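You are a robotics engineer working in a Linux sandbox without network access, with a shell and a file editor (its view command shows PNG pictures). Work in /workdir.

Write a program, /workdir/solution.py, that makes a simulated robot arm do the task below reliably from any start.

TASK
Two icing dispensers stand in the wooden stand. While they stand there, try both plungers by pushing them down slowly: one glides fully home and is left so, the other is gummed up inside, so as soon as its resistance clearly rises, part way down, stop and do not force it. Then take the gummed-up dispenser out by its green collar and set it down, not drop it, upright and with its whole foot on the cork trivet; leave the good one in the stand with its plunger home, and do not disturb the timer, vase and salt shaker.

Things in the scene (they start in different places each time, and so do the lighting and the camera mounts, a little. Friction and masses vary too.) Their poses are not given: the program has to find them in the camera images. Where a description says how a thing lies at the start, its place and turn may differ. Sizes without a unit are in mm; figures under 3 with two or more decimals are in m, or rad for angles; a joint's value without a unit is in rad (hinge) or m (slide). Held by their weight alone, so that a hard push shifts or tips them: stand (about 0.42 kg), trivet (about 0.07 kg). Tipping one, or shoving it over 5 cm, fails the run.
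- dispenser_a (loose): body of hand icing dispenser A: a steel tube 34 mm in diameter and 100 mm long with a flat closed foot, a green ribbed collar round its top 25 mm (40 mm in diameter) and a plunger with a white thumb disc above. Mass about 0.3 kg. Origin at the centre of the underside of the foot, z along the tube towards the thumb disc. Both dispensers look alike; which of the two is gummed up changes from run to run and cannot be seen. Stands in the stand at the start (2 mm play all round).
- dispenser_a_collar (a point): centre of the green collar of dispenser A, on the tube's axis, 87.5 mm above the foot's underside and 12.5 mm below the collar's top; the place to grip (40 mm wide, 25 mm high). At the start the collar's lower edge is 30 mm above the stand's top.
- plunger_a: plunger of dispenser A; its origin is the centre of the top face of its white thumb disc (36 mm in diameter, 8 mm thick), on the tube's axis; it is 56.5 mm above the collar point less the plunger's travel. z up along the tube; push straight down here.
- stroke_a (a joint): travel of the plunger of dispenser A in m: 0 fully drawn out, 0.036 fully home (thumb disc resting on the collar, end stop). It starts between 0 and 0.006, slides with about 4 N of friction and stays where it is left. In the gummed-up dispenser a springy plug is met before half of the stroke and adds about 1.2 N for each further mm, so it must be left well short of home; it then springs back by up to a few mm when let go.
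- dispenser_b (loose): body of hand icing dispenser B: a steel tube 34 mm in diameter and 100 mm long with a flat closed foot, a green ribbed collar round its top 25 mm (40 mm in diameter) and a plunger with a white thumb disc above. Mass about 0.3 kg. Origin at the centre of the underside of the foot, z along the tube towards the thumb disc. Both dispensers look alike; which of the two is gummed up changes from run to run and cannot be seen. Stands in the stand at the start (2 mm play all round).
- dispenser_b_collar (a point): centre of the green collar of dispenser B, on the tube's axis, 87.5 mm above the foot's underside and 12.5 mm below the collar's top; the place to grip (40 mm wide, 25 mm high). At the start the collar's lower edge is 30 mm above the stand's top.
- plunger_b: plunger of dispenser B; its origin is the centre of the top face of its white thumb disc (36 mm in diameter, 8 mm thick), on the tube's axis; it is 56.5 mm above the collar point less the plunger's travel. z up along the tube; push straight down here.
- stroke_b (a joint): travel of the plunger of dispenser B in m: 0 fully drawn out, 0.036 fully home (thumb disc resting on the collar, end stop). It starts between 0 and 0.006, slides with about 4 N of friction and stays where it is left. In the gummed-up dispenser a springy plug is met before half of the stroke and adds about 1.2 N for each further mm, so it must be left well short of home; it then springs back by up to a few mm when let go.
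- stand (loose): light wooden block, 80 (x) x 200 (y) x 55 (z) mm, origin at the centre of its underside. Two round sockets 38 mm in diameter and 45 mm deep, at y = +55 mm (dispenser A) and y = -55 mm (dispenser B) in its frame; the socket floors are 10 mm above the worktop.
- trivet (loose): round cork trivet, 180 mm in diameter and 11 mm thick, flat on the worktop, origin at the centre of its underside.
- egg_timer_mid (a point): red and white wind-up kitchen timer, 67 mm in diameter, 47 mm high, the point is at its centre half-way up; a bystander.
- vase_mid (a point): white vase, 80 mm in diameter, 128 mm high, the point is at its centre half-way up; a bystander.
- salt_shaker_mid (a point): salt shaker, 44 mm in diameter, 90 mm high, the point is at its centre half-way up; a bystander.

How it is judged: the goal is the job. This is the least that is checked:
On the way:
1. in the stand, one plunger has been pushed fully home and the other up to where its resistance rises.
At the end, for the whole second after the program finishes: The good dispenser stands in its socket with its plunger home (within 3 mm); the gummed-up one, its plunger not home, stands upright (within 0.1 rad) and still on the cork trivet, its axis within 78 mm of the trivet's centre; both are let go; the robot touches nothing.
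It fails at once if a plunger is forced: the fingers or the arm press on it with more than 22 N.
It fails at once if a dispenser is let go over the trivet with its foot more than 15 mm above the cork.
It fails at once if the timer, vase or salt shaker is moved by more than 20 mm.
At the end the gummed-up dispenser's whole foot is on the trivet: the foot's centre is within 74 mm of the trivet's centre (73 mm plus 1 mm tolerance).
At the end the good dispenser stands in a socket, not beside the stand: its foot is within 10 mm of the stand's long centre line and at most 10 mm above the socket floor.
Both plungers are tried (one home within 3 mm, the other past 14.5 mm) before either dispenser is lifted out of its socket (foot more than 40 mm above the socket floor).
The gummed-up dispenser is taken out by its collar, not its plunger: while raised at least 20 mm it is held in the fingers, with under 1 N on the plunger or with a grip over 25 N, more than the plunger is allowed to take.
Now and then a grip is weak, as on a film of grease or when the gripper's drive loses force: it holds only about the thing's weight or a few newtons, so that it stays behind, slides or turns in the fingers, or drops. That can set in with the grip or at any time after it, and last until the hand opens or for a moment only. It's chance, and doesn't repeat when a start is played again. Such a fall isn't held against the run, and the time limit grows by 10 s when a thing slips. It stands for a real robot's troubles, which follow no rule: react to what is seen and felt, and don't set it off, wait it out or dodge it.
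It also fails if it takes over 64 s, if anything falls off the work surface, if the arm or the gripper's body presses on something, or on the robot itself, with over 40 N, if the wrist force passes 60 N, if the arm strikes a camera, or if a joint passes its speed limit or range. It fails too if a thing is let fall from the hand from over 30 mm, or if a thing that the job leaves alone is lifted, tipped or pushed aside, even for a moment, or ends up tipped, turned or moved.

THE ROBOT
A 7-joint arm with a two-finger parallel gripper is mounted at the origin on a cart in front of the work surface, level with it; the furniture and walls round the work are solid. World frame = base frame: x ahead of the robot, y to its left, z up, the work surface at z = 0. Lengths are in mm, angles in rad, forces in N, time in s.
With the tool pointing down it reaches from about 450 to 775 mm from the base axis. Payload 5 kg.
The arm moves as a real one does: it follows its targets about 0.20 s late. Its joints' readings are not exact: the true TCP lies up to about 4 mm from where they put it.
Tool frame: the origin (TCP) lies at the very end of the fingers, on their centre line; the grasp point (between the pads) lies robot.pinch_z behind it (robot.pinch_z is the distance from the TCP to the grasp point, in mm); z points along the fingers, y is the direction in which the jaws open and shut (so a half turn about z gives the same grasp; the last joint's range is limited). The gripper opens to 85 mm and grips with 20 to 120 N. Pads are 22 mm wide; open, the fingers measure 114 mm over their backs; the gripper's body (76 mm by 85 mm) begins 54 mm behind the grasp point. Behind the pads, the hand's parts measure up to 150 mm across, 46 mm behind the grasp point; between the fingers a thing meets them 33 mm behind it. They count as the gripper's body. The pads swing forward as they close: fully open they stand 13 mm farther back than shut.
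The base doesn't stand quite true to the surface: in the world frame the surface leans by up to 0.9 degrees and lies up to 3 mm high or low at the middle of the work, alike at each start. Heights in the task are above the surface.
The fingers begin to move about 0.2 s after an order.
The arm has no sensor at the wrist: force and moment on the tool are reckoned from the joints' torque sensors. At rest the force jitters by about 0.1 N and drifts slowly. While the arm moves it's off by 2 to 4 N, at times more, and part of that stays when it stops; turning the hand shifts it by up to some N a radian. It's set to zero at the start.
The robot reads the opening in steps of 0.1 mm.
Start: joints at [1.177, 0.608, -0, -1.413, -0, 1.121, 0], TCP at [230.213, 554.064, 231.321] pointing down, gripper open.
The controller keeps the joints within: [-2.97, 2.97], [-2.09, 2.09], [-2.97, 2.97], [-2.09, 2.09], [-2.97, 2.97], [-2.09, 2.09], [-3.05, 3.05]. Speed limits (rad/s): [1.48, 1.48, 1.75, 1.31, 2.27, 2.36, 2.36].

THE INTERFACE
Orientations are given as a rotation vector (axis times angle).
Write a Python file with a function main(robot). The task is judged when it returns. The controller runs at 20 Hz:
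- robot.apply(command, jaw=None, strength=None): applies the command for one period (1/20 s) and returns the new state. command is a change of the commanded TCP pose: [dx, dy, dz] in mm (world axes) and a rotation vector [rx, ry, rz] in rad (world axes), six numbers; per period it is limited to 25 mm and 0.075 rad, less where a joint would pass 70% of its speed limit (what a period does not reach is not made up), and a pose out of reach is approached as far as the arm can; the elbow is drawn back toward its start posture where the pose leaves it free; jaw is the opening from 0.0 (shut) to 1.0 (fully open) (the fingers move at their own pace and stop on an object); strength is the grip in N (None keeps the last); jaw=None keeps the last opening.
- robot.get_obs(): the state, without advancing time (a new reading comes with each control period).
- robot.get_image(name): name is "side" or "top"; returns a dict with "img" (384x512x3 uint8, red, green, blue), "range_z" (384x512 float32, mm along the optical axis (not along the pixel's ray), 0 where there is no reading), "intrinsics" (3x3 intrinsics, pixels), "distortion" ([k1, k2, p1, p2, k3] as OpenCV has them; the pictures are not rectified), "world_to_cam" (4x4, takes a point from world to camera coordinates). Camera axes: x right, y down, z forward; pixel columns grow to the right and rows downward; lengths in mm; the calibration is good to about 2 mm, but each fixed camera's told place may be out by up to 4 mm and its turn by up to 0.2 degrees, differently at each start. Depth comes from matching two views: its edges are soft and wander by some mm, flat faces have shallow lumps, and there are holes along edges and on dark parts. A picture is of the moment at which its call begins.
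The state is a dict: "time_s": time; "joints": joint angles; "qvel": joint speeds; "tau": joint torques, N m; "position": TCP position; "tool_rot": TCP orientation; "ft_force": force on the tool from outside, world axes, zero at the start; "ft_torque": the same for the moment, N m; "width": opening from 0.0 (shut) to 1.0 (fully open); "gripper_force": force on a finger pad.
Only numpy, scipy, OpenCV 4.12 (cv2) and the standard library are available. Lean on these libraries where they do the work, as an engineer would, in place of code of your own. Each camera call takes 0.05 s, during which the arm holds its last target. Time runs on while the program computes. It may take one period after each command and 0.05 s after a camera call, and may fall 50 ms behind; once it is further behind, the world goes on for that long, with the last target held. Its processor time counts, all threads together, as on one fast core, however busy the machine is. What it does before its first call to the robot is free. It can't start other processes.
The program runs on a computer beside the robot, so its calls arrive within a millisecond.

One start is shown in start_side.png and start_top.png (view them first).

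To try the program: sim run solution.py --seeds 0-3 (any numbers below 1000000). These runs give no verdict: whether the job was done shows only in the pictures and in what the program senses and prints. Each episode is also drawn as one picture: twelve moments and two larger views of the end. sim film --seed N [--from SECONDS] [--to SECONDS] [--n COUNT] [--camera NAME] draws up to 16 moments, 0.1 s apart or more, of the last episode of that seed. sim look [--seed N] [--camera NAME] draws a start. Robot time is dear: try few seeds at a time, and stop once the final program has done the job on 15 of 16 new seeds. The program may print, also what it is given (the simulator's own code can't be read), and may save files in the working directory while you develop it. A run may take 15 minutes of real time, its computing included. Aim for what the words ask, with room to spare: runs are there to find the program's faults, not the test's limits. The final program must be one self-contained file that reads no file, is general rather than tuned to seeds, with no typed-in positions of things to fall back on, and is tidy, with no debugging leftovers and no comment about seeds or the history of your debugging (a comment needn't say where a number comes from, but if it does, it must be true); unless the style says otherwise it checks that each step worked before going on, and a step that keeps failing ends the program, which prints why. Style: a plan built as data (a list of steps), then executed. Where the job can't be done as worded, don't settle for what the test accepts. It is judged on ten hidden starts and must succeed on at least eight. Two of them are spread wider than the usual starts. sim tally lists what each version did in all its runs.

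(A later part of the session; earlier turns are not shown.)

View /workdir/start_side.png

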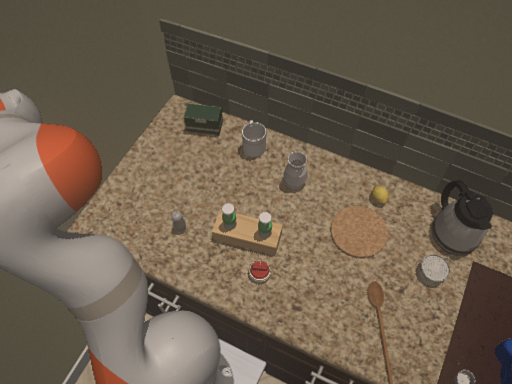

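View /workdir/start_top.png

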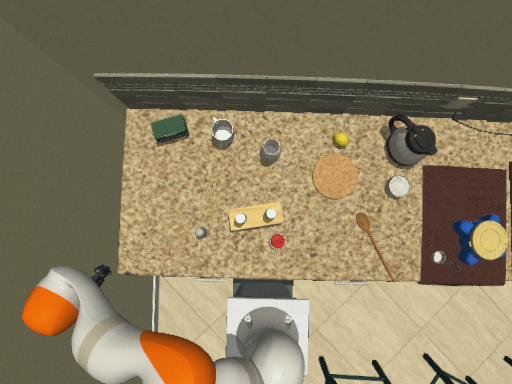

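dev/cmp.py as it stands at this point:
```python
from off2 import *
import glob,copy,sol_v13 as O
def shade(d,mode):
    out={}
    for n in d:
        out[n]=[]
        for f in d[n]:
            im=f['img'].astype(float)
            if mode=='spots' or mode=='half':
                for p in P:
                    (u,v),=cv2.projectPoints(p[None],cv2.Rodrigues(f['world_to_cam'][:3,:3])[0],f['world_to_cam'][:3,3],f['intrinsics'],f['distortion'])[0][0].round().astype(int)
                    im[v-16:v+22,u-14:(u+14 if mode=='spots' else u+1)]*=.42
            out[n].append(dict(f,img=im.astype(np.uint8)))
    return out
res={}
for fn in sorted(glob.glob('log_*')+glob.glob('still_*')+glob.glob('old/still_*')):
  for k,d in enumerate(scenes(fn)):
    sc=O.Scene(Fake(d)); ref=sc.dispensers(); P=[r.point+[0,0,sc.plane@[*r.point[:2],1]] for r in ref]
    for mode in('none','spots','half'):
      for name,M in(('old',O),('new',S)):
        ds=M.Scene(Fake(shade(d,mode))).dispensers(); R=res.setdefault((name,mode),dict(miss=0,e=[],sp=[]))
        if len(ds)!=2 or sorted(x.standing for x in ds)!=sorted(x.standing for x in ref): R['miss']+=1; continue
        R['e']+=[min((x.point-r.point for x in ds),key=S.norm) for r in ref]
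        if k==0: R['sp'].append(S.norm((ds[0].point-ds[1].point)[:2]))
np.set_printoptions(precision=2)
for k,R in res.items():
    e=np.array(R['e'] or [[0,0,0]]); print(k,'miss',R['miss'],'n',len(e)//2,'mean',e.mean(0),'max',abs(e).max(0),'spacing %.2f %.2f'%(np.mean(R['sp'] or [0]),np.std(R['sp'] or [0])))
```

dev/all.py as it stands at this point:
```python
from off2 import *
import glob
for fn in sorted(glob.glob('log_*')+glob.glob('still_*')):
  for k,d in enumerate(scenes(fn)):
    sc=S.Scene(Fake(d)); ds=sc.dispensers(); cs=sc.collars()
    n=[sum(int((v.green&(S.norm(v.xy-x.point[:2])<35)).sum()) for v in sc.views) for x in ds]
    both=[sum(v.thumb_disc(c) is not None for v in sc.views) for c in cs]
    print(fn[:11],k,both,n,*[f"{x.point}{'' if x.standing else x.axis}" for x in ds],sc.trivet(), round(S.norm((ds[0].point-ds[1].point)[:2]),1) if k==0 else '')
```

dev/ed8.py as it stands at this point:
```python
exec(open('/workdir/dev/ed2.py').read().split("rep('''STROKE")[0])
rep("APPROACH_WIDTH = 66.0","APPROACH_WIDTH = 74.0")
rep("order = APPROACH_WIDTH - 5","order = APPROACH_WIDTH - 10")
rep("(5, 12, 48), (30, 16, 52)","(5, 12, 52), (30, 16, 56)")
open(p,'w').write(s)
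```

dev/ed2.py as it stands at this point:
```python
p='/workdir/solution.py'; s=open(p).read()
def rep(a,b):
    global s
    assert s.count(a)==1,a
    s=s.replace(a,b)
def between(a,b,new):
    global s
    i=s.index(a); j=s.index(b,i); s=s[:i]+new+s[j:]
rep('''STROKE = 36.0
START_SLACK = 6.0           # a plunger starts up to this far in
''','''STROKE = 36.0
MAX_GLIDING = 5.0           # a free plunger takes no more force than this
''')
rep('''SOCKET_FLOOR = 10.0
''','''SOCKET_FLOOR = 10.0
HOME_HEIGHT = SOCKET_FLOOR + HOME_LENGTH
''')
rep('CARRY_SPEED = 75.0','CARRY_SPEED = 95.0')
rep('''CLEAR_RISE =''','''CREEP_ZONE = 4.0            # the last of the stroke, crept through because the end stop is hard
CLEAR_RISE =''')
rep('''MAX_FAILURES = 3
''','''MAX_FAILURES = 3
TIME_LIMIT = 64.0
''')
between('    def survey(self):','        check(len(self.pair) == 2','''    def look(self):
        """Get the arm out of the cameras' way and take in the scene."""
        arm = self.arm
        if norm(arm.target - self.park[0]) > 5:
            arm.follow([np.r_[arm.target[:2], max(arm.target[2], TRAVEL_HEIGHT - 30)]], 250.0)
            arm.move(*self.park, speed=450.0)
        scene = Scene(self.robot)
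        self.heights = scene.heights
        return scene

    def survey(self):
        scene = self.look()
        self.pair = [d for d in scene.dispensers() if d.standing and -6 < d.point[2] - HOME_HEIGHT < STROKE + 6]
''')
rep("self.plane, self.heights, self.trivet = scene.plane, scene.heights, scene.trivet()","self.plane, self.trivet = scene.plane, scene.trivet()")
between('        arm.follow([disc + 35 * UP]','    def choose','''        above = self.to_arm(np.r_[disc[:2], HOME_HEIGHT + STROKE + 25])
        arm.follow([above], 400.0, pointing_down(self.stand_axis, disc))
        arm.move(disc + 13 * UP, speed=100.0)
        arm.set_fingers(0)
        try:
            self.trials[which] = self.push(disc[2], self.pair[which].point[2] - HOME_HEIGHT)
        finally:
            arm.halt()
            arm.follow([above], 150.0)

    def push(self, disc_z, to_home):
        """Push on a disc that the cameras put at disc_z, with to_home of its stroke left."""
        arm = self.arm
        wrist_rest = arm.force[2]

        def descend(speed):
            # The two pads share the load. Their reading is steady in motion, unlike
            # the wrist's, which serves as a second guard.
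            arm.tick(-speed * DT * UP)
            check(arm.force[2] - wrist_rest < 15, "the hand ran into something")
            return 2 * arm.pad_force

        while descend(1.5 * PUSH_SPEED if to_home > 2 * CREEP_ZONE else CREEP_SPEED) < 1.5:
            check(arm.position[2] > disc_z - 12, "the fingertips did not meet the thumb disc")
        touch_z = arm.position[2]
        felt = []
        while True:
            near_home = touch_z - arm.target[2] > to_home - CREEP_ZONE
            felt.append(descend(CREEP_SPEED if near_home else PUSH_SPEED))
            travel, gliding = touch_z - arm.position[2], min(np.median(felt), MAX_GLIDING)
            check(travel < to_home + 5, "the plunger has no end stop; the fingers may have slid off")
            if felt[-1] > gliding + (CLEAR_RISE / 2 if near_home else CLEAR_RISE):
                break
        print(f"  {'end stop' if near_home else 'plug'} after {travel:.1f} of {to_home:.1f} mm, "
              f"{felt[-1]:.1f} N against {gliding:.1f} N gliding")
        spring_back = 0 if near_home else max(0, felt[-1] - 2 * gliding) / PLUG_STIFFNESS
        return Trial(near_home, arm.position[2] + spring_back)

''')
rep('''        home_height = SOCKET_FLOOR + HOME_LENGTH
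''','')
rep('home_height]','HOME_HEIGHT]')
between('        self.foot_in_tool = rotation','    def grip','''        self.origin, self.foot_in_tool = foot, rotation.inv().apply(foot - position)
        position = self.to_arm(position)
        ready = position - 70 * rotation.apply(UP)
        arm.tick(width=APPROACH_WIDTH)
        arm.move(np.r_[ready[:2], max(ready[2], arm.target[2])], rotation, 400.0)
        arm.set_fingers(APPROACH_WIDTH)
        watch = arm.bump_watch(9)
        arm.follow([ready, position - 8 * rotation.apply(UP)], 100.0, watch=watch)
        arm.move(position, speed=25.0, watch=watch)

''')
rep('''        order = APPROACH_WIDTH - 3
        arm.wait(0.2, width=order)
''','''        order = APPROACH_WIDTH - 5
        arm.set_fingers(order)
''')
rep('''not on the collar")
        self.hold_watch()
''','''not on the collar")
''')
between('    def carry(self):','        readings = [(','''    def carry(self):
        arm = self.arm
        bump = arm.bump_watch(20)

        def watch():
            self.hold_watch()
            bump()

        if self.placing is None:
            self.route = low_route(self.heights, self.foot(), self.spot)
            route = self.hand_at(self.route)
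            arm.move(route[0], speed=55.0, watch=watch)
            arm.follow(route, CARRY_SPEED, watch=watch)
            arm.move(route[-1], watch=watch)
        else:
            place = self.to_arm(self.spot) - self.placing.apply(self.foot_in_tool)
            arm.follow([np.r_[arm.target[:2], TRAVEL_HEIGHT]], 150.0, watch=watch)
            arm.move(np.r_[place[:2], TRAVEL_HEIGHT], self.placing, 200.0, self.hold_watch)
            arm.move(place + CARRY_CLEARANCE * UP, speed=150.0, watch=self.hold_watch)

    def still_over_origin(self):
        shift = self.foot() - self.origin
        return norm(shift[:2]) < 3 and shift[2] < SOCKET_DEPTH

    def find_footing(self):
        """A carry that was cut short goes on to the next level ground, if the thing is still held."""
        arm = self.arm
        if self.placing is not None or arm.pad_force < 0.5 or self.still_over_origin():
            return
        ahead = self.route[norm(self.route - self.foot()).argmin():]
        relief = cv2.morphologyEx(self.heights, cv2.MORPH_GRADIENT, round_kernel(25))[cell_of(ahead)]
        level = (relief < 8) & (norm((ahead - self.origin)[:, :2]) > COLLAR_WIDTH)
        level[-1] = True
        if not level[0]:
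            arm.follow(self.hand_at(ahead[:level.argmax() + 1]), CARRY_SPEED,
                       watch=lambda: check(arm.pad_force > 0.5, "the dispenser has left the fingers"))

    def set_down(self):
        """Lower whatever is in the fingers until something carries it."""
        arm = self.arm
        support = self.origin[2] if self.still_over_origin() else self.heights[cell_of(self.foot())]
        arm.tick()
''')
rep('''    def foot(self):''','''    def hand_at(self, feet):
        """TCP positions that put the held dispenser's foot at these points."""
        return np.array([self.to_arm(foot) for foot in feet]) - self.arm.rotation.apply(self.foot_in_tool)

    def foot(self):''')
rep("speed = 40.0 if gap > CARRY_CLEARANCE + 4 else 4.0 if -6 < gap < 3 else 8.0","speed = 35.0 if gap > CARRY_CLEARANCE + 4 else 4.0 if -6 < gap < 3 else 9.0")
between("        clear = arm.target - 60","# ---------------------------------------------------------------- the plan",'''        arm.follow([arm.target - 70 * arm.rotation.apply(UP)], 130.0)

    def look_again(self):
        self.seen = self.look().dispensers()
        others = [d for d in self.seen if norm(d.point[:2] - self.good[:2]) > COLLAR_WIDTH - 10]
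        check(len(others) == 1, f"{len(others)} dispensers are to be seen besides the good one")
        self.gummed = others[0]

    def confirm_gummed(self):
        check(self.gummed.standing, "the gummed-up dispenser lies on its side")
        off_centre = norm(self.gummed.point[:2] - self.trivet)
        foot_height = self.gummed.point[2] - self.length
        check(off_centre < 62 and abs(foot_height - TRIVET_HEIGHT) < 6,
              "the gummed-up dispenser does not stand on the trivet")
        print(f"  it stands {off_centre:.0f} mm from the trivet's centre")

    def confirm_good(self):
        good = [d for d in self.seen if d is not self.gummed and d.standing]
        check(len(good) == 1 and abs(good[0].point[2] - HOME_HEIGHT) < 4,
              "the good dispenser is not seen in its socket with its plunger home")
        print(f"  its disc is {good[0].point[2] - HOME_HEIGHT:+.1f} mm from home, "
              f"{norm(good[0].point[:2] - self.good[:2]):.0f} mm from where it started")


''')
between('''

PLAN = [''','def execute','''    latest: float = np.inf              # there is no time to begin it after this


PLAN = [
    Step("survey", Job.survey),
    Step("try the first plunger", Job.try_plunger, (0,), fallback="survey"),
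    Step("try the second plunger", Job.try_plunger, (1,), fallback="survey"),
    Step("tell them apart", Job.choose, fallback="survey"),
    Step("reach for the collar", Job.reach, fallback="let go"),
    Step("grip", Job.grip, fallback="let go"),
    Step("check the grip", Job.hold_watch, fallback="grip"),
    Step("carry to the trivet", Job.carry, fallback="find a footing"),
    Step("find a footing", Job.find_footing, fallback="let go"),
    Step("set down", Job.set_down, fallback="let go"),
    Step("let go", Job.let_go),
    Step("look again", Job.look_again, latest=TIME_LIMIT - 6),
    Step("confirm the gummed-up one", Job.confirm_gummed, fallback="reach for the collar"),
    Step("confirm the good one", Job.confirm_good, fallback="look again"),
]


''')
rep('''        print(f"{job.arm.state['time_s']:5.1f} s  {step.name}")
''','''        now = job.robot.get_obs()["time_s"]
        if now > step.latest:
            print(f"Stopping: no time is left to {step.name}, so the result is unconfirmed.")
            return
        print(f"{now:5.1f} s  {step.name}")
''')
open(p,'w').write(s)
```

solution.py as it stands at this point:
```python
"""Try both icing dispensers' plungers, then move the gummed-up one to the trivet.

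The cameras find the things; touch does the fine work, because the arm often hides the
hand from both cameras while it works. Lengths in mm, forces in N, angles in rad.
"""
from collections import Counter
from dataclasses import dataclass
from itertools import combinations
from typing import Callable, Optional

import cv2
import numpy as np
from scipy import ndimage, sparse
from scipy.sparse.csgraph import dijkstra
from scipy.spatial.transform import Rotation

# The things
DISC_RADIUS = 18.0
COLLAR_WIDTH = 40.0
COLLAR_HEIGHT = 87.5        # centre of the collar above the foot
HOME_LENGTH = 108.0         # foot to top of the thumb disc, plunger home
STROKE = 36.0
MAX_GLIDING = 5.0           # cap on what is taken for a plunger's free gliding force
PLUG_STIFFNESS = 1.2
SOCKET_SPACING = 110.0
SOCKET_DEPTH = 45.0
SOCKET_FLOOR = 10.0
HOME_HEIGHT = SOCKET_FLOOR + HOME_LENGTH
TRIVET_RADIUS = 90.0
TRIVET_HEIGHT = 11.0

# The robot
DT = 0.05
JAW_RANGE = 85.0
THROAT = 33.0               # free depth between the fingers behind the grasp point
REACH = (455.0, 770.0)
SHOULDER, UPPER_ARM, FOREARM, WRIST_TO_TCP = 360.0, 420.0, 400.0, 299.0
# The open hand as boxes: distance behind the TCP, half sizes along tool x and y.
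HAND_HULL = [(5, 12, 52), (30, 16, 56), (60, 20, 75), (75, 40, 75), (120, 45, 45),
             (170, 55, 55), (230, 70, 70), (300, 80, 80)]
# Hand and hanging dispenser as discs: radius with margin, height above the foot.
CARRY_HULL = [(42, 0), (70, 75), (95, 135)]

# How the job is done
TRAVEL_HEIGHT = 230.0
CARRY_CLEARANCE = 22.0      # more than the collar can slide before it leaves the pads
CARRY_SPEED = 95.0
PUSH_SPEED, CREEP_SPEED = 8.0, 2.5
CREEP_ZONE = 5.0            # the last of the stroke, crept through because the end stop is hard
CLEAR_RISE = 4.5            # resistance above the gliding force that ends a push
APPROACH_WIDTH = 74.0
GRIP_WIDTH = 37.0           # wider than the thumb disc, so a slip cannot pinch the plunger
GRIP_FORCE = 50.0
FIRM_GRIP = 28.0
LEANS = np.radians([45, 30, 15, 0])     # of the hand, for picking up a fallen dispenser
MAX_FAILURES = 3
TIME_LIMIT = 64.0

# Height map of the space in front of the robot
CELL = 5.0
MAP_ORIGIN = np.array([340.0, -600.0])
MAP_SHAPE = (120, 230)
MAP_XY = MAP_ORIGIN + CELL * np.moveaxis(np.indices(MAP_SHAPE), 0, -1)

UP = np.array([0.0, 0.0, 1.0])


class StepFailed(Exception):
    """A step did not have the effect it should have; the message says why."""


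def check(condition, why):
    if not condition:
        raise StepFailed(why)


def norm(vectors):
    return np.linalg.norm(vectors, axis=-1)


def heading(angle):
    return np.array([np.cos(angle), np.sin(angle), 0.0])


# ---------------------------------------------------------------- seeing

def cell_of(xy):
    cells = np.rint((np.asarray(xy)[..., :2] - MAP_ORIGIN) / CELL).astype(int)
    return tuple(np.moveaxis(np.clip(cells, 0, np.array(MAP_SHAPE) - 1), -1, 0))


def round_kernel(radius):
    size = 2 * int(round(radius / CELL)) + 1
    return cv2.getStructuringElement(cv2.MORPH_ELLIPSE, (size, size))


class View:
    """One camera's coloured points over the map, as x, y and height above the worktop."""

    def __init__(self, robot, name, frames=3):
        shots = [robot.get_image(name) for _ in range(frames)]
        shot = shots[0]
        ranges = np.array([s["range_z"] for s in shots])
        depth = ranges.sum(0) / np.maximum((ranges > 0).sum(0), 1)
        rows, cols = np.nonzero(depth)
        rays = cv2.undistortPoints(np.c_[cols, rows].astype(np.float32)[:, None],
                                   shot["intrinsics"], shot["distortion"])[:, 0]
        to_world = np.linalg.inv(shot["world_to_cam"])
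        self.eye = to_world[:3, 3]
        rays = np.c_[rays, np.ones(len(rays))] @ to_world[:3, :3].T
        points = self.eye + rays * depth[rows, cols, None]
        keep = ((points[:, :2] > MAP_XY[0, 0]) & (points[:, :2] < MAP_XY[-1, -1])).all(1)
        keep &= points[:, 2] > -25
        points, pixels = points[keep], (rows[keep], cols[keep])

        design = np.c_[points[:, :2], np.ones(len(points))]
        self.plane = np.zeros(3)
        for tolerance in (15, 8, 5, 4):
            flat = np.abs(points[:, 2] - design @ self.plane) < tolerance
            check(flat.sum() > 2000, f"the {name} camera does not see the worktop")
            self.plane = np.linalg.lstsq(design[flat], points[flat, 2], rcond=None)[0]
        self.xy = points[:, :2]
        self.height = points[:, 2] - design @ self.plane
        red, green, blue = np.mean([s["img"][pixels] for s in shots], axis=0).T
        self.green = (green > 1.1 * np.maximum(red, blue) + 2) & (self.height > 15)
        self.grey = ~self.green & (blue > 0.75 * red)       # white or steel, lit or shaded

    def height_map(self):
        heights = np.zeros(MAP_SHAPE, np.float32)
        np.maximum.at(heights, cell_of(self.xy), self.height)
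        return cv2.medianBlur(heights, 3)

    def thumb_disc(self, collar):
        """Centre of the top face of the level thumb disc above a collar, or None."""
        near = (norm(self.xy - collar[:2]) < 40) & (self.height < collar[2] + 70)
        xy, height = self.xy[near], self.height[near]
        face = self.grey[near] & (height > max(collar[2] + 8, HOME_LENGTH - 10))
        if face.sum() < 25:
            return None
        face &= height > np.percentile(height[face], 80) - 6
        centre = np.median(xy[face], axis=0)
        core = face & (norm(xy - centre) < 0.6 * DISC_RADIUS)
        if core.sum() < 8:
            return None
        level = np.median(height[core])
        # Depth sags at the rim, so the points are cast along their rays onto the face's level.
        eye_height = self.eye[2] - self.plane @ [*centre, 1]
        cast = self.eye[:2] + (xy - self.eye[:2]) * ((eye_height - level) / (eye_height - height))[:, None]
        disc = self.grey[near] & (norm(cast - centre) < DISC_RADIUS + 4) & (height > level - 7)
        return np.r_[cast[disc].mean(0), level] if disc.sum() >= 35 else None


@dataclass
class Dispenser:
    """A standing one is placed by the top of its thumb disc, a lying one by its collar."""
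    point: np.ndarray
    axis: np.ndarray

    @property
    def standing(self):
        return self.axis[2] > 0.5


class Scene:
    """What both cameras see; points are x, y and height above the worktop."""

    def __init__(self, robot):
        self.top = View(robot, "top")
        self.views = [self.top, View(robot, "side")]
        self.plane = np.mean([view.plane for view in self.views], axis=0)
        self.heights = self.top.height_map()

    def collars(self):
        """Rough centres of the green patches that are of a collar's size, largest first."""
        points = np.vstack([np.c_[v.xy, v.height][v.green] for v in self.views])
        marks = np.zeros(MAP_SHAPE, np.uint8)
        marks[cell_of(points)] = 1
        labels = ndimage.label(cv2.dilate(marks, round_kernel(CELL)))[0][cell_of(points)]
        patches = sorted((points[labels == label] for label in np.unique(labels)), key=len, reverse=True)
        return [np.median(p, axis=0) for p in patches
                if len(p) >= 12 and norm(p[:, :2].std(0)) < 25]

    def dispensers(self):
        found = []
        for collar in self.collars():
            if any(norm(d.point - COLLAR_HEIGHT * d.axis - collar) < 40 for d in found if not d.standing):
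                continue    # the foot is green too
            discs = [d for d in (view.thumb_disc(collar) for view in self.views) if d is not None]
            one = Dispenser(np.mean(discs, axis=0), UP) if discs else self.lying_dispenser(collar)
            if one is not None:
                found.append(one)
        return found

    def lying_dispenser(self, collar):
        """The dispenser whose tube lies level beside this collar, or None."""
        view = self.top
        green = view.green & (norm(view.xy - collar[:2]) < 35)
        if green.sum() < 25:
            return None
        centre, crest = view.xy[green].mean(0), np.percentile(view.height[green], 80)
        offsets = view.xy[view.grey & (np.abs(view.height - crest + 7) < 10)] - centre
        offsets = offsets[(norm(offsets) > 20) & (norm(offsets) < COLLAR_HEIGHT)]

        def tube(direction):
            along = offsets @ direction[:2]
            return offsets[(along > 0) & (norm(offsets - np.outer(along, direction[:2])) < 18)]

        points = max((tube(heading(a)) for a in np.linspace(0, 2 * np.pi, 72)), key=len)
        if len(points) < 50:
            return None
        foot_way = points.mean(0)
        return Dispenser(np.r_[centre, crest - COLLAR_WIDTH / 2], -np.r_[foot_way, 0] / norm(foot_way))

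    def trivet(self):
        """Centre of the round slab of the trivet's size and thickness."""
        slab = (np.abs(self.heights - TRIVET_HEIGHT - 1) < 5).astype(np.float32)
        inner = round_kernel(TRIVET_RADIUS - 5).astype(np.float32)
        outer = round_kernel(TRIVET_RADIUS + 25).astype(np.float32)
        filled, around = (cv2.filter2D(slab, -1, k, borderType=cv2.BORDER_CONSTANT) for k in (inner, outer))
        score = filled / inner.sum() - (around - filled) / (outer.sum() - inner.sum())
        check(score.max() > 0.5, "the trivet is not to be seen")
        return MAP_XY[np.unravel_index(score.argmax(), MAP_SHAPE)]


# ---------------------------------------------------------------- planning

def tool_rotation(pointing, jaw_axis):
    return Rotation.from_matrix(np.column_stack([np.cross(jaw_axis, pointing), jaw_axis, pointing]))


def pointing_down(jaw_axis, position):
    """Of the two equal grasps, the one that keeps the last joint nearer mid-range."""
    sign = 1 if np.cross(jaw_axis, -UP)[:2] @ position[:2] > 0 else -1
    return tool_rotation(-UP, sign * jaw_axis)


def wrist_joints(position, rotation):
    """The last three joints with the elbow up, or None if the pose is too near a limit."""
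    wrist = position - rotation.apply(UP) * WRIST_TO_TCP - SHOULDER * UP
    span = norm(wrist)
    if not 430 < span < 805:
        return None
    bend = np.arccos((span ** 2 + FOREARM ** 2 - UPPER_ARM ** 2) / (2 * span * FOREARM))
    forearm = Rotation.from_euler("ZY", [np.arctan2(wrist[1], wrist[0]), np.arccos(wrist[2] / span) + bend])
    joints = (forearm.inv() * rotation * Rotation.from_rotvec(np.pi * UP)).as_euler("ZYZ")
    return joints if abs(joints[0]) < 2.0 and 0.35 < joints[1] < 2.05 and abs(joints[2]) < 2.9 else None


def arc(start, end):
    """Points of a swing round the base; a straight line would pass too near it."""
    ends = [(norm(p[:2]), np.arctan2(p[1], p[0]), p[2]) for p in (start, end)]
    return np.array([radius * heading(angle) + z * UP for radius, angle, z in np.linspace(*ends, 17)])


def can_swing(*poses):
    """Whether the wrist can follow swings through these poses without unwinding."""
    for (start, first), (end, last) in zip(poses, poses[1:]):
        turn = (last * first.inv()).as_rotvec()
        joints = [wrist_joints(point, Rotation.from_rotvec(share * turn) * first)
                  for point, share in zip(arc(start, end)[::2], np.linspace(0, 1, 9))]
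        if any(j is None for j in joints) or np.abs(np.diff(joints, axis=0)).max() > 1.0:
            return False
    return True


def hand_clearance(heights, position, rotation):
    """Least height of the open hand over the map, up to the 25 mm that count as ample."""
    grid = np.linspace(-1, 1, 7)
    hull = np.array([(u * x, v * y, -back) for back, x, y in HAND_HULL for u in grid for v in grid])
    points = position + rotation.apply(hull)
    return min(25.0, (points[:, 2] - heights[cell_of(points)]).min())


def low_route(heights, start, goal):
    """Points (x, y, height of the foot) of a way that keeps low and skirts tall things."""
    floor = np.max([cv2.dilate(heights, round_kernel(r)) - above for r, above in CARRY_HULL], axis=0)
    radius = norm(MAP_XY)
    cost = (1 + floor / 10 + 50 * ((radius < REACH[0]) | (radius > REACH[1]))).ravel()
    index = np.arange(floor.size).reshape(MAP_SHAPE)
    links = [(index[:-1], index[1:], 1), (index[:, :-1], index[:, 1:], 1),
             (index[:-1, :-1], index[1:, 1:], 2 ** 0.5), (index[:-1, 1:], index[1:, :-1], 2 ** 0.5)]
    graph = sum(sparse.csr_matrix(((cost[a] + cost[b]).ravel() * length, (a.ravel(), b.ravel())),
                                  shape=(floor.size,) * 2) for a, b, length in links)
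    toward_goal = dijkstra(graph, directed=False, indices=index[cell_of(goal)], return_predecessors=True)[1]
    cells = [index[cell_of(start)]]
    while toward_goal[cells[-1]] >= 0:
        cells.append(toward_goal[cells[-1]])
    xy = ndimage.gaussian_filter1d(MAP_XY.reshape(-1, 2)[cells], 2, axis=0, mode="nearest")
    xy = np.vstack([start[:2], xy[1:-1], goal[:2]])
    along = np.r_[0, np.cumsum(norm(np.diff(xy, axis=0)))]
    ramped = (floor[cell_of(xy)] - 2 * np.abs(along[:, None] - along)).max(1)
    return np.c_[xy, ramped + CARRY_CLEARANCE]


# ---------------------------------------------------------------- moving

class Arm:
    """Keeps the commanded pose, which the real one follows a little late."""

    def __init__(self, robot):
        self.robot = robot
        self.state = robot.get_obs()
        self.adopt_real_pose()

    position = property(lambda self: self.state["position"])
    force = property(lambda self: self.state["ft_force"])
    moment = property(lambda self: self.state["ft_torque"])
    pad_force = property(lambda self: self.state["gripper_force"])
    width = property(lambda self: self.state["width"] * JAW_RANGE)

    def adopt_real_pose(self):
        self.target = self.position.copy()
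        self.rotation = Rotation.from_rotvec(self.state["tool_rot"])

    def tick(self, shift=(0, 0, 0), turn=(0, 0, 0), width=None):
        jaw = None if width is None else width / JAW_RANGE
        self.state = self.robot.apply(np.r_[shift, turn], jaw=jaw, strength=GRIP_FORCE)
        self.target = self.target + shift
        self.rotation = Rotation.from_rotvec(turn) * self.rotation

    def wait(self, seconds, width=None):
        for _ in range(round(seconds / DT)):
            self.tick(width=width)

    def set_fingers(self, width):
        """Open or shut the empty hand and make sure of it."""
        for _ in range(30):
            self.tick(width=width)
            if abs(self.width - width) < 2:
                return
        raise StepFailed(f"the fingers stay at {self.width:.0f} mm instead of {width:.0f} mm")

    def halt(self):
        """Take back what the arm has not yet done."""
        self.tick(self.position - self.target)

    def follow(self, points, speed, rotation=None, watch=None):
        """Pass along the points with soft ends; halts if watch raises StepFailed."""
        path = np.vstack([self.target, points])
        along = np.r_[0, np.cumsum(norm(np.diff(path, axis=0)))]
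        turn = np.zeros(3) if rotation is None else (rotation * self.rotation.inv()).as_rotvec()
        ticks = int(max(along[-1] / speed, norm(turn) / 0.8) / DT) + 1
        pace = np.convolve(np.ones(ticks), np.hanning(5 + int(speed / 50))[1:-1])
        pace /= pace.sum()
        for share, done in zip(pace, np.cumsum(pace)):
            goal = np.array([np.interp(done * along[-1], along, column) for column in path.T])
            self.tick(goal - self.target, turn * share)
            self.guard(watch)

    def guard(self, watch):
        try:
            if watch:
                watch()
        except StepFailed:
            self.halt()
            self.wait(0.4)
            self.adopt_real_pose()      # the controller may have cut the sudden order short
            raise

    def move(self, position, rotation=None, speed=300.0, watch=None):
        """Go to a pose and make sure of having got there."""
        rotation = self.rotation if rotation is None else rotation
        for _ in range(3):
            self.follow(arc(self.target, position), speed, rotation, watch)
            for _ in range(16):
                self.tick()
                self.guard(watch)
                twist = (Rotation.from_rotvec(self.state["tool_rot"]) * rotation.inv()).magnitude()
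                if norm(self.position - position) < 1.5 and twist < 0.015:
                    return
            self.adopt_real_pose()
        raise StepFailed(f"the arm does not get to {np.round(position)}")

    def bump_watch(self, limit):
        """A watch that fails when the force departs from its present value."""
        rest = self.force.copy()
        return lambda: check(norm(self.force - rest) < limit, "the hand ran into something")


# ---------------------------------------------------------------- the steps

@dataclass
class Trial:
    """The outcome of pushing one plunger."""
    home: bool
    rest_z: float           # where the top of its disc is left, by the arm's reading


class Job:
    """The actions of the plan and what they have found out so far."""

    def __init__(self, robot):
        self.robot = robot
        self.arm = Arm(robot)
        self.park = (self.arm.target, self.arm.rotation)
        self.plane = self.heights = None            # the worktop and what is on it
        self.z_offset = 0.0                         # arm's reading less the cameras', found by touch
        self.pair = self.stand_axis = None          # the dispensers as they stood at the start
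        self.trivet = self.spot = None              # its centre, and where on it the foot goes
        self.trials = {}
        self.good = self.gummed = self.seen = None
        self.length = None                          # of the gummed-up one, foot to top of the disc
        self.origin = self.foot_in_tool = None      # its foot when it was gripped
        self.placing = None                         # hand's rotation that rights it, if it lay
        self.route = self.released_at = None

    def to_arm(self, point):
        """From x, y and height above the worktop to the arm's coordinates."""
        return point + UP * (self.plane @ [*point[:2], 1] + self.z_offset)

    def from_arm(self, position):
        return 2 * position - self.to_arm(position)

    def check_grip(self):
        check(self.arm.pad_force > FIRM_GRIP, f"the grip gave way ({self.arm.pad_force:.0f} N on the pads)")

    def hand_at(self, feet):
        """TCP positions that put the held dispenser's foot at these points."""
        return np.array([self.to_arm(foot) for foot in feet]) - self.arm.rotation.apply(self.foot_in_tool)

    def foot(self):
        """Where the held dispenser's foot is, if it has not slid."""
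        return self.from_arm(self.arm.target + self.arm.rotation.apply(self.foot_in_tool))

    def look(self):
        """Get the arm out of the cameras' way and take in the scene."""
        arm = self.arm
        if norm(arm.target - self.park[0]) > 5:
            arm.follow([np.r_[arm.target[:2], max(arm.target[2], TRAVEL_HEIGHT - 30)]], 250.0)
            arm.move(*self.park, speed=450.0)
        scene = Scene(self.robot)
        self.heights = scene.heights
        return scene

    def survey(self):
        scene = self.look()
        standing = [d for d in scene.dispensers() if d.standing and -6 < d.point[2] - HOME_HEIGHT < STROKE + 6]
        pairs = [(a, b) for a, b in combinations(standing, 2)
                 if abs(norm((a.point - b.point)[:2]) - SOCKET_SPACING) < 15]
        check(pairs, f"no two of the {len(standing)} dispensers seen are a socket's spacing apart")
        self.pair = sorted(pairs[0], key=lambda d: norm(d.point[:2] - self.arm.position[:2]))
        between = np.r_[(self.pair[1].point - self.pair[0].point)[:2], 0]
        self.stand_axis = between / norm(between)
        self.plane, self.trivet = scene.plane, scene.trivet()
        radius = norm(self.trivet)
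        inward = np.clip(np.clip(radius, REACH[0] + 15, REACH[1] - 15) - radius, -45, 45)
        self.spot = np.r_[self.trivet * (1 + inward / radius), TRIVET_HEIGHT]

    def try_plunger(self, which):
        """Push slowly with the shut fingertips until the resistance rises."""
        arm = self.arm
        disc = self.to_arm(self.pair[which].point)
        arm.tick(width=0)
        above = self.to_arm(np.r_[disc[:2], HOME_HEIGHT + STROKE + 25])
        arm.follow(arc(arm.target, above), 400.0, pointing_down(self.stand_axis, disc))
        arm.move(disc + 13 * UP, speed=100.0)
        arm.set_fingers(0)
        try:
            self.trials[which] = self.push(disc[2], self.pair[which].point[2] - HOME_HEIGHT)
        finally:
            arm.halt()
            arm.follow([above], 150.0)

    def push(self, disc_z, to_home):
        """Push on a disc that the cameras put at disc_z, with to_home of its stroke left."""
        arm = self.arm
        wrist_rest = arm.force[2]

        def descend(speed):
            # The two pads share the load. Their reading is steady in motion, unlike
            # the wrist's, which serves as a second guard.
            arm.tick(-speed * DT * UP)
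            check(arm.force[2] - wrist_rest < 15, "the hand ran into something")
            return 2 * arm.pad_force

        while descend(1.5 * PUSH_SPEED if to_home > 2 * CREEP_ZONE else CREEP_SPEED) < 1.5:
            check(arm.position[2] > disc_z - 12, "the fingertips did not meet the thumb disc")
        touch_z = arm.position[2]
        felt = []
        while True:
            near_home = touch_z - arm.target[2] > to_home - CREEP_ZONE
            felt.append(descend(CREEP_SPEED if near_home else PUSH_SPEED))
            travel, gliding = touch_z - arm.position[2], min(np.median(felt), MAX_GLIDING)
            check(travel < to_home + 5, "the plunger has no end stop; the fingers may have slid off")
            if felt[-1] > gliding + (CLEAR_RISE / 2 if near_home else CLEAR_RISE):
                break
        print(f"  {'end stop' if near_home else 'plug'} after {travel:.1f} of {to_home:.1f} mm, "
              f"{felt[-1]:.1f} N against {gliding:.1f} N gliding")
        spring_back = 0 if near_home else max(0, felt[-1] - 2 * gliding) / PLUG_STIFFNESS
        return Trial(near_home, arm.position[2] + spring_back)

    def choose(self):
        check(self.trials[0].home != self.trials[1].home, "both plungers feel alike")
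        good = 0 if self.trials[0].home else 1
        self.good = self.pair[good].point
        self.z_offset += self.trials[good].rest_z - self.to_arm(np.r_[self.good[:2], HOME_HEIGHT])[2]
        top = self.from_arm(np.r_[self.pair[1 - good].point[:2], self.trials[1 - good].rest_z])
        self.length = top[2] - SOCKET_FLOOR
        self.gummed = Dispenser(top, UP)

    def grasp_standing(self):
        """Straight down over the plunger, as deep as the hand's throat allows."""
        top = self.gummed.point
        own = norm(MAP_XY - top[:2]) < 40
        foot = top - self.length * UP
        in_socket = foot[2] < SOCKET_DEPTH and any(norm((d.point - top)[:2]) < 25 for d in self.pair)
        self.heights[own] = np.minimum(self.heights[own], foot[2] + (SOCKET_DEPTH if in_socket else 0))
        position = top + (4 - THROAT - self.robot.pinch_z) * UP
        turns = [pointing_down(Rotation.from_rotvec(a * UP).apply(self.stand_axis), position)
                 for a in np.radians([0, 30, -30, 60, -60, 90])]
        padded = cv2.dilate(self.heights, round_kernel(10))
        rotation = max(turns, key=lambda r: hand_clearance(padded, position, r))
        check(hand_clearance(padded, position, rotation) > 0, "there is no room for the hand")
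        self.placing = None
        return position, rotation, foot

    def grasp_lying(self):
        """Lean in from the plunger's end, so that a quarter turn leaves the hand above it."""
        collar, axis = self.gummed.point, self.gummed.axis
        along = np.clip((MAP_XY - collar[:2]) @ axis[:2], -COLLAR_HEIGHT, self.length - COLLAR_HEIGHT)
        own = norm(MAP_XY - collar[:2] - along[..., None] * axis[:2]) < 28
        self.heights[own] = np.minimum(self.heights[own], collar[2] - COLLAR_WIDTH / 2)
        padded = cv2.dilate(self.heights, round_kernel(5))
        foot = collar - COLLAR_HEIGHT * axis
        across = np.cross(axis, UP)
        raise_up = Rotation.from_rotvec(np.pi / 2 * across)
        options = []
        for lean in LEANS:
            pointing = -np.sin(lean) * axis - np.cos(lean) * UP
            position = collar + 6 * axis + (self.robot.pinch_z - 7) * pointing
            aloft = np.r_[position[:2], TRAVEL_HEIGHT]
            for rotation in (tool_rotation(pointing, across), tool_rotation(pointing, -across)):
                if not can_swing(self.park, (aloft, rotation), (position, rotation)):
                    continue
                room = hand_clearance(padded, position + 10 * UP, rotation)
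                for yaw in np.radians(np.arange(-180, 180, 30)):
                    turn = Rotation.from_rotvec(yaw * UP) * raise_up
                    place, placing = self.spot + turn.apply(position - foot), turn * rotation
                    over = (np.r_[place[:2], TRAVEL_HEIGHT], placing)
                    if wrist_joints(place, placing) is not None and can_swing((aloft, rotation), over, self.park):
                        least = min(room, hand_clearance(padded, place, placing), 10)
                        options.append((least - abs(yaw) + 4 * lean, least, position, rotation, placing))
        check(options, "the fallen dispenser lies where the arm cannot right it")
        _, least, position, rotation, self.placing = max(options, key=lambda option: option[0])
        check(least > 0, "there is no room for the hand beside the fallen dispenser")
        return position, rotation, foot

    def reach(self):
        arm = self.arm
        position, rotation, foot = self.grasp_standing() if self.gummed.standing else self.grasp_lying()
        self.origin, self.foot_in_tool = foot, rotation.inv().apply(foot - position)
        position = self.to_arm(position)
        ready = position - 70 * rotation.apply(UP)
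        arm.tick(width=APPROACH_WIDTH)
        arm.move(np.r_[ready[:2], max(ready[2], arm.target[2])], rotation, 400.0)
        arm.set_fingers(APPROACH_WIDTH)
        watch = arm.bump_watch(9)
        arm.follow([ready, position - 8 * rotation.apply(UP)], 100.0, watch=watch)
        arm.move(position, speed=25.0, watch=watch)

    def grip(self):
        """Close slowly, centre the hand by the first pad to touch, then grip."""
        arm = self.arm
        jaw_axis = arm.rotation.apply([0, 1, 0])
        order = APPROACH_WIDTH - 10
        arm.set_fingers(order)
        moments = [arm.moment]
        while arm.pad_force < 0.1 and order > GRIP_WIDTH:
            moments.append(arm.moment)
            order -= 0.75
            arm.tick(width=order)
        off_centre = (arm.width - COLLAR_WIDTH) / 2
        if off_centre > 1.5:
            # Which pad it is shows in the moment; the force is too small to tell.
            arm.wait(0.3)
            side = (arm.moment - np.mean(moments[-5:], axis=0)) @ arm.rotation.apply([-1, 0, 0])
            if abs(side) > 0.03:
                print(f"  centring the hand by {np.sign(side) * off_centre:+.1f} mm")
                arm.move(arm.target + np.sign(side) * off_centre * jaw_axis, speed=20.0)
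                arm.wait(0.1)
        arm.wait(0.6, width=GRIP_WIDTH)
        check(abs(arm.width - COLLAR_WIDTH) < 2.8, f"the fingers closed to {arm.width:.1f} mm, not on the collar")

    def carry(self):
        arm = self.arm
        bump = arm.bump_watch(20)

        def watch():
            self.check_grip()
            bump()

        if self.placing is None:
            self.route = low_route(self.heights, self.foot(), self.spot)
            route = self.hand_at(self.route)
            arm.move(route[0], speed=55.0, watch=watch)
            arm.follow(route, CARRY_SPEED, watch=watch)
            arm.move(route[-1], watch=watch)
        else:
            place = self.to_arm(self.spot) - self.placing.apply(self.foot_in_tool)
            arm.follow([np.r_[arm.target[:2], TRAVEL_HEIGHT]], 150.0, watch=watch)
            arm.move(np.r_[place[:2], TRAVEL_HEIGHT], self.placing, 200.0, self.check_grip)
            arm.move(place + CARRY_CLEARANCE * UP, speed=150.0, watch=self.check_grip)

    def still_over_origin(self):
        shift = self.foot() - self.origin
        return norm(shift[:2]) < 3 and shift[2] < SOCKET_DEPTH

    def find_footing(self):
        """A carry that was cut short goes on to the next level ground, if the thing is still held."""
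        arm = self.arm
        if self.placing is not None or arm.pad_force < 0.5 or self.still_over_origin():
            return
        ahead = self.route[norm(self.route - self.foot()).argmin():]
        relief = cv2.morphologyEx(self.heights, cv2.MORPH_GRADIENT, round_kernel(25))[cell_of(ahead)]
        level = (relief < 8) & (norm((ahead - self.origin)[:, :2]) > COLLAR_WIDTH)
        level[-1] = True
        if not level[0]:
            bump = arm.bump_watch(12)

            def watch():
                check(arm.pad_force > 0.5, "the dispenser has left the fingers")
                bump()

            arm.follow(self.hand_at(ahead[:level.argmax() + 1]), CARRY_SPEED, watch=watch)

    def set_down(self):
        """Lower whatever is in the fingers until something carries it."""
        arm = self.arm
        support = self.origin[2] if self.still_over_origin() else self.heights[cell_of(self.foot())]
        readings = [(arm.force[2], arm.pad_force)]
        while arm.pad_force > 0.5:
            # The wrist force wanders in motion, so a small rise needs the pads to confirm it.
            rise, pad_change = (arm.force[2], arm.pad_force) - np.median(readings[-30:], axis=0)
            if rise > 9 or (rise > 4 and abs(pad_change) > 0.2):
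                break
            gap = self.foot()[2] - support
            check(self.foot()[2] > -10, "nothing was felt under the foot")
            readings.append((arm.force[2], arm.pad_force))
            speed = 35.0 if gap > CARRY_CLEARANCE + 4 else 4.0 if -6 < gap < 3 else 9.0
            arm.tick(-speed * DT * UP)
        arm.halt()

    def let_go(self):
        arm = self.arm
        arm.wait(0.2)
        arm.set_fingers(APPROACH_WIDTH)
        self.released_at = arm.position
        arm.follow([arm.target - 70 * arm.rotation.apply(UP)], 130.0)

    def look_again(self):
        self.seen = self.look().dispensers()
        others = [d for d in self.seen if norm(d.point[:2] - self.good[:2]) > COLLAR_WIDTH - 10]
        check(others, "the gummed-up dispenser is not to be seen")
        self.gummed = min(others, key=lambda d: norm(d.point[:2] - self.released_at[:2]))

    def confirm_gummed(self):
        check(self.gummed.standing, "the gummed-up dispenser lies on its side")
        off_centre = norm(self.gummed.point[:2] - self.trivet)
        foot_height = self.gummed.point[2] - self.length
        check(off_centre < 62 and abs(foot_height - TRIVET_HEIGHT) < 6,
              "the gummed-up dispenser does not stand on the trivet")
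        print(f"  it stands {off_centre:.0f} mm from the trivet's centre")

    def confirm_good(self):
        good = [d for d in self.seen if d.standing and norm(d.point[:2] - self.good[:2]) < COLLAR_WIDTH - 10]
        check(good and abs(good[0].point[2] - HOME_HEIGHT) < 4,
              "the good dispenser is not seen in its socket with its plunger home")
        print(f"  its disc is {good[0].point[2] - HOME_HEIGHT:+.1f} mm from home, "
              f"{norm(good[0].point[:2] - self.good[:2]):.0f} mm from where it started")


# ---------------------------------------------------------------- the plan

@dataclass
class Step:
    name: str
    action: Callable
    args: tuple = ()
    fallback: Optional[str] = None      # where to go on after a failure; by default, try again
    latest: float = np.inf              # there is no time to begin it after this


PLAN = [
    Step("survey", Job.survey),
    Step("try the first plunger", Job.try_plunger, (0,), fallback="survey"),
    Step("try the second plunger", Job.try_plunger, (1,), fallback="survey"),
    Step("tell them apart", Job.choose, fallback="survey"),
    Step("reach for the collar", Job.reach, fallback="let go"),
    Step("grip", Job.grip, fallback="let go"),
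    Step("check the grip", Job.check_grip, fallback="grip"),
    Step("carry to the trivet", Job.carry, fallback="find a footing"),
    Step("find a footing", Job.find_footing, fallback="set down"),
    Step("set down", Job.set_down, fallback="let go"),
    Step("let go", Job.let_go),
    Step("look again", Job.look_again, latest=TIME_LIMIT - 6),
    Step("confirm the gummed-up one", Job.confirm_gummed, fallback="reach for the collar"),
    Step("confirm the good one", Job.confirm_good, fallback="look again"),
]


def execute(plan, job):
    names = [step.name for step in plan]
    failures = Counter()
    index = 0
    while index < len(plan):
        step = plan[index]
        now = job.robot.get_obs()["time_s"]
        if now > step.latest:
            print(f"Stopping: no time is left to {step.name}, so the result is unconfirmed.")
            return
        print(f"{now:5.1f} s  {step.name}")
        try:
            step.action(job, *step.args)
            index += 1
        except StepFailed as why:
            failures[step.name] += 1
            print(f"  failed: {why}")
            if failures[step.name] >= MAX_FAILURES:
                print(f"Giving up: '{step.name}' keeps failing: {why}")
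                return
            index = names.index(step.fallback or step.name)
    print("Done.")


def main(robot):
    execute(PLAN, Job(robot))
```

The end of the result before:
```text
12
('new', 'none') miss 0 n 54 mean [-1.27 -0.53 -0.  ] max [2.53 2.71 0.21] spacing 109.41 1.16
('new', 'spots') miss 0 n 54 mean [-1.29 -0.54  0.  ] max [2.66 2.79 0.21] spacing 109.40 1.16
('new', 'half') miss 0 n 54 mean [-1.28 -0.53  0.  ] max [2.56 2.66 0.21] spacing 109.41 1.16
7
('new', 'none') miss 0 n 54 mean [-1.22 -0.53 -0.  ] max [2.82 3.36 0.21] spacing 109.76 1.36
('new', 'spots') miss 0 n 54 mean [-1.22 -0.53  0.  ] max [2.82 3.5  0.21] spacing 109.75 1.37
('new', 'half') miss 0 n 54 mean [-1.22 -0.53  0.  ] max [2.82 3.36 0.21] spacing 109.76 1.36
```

```bash
cd /workdir; cat > dev/ed10.py <<'E'
exec(open('/workdir/dev/ed2.py').read().split("rep('''STROKE")[0])
rep("DISC_RADIUS = 18.0\n","DISC_RADIUS = 18.0\nDISC_THICKNESS = 8.0\n")
rep('''cast along their rays onto the face's level.
''','''cast along their rays onto the disc's mid-plane.
''')
rep('''        cast = self.eye[:2] + (xy - self.eye[:2]) * ((eye_height - level) / (eye_height - height))[:, None]
''','''        stretch = (eye_height - level + DISC_THICKNESS / 2) / (eye_height - height)
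        cast = self.eye[:2] + (xy - self.eye[:2]) * stretch[:, None]
''')
rep("(height > level - 7)","(height > level - 35)")
open(p,'w').write(s)
E
python3 dev/ed10.py; (cd dev; OPENBLAS_NUM_THREADS=1 python3 cmp.py | grep new; OPENBLAS_NUM_THREADS=1 python3 all.py | grep -- '\]\[')
```

```text
('new', 'none') miss 0 n 54 mean [-0.17 -0.05 -0.  ] max [1.37 1.31 0.21] spacing 109.90 0.78
('new', 'spots') miss 0 n 54 mean [-0.23 -0.08  0.  ] max [1.39 1.24 0.21] spacing 109.82 0.78
('new', 'half') miss 0 n 54 mean [-0.22 -0.05  0.  ] max [1.37 1.32 0.21] spacing 109.87 0.80
log_17466_1 1 [0, 2, 0] [180, 92] [489.2 177.7  19.2][-0.9  0.4 -0. ] [611.7  38.7 119.5] [ 535. -130.] 
log_17466_1 2 [0, 2, 0] [181, 91] [489.5 177.4  18.8][-0.9  0.3 -0. ] [612.1  38.7 119.2] [ 535. -130.] 
log_17466_1 3 [0, 2, 0] [186, 91] [489.8 177.6  19. ][-0.9  0.3 -0. ] [612.1  38.7 119.1] [ 535. -130.] 
log_17466_1 4 [0, 2, 0] [186, 92] [489.2 176.9  18.7][-0.9  0.3 -0. ] [611.5  38.7 119.8] [ 535. -130.] 
log_17513_1 1 [0, 2, 0] [154, 88] [571.2 -12.   18.9][ 0.4 -0.9 -0. ] [495.4 246.2 117. ] [ 520. -225.] 
log_18271_1 1 [0, 2, 0] [182, 94] [489.7 178.1  19.2][-0.9  0.3 -0. ] [611.5  38.7 119.5] [ 535. -130.]
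```

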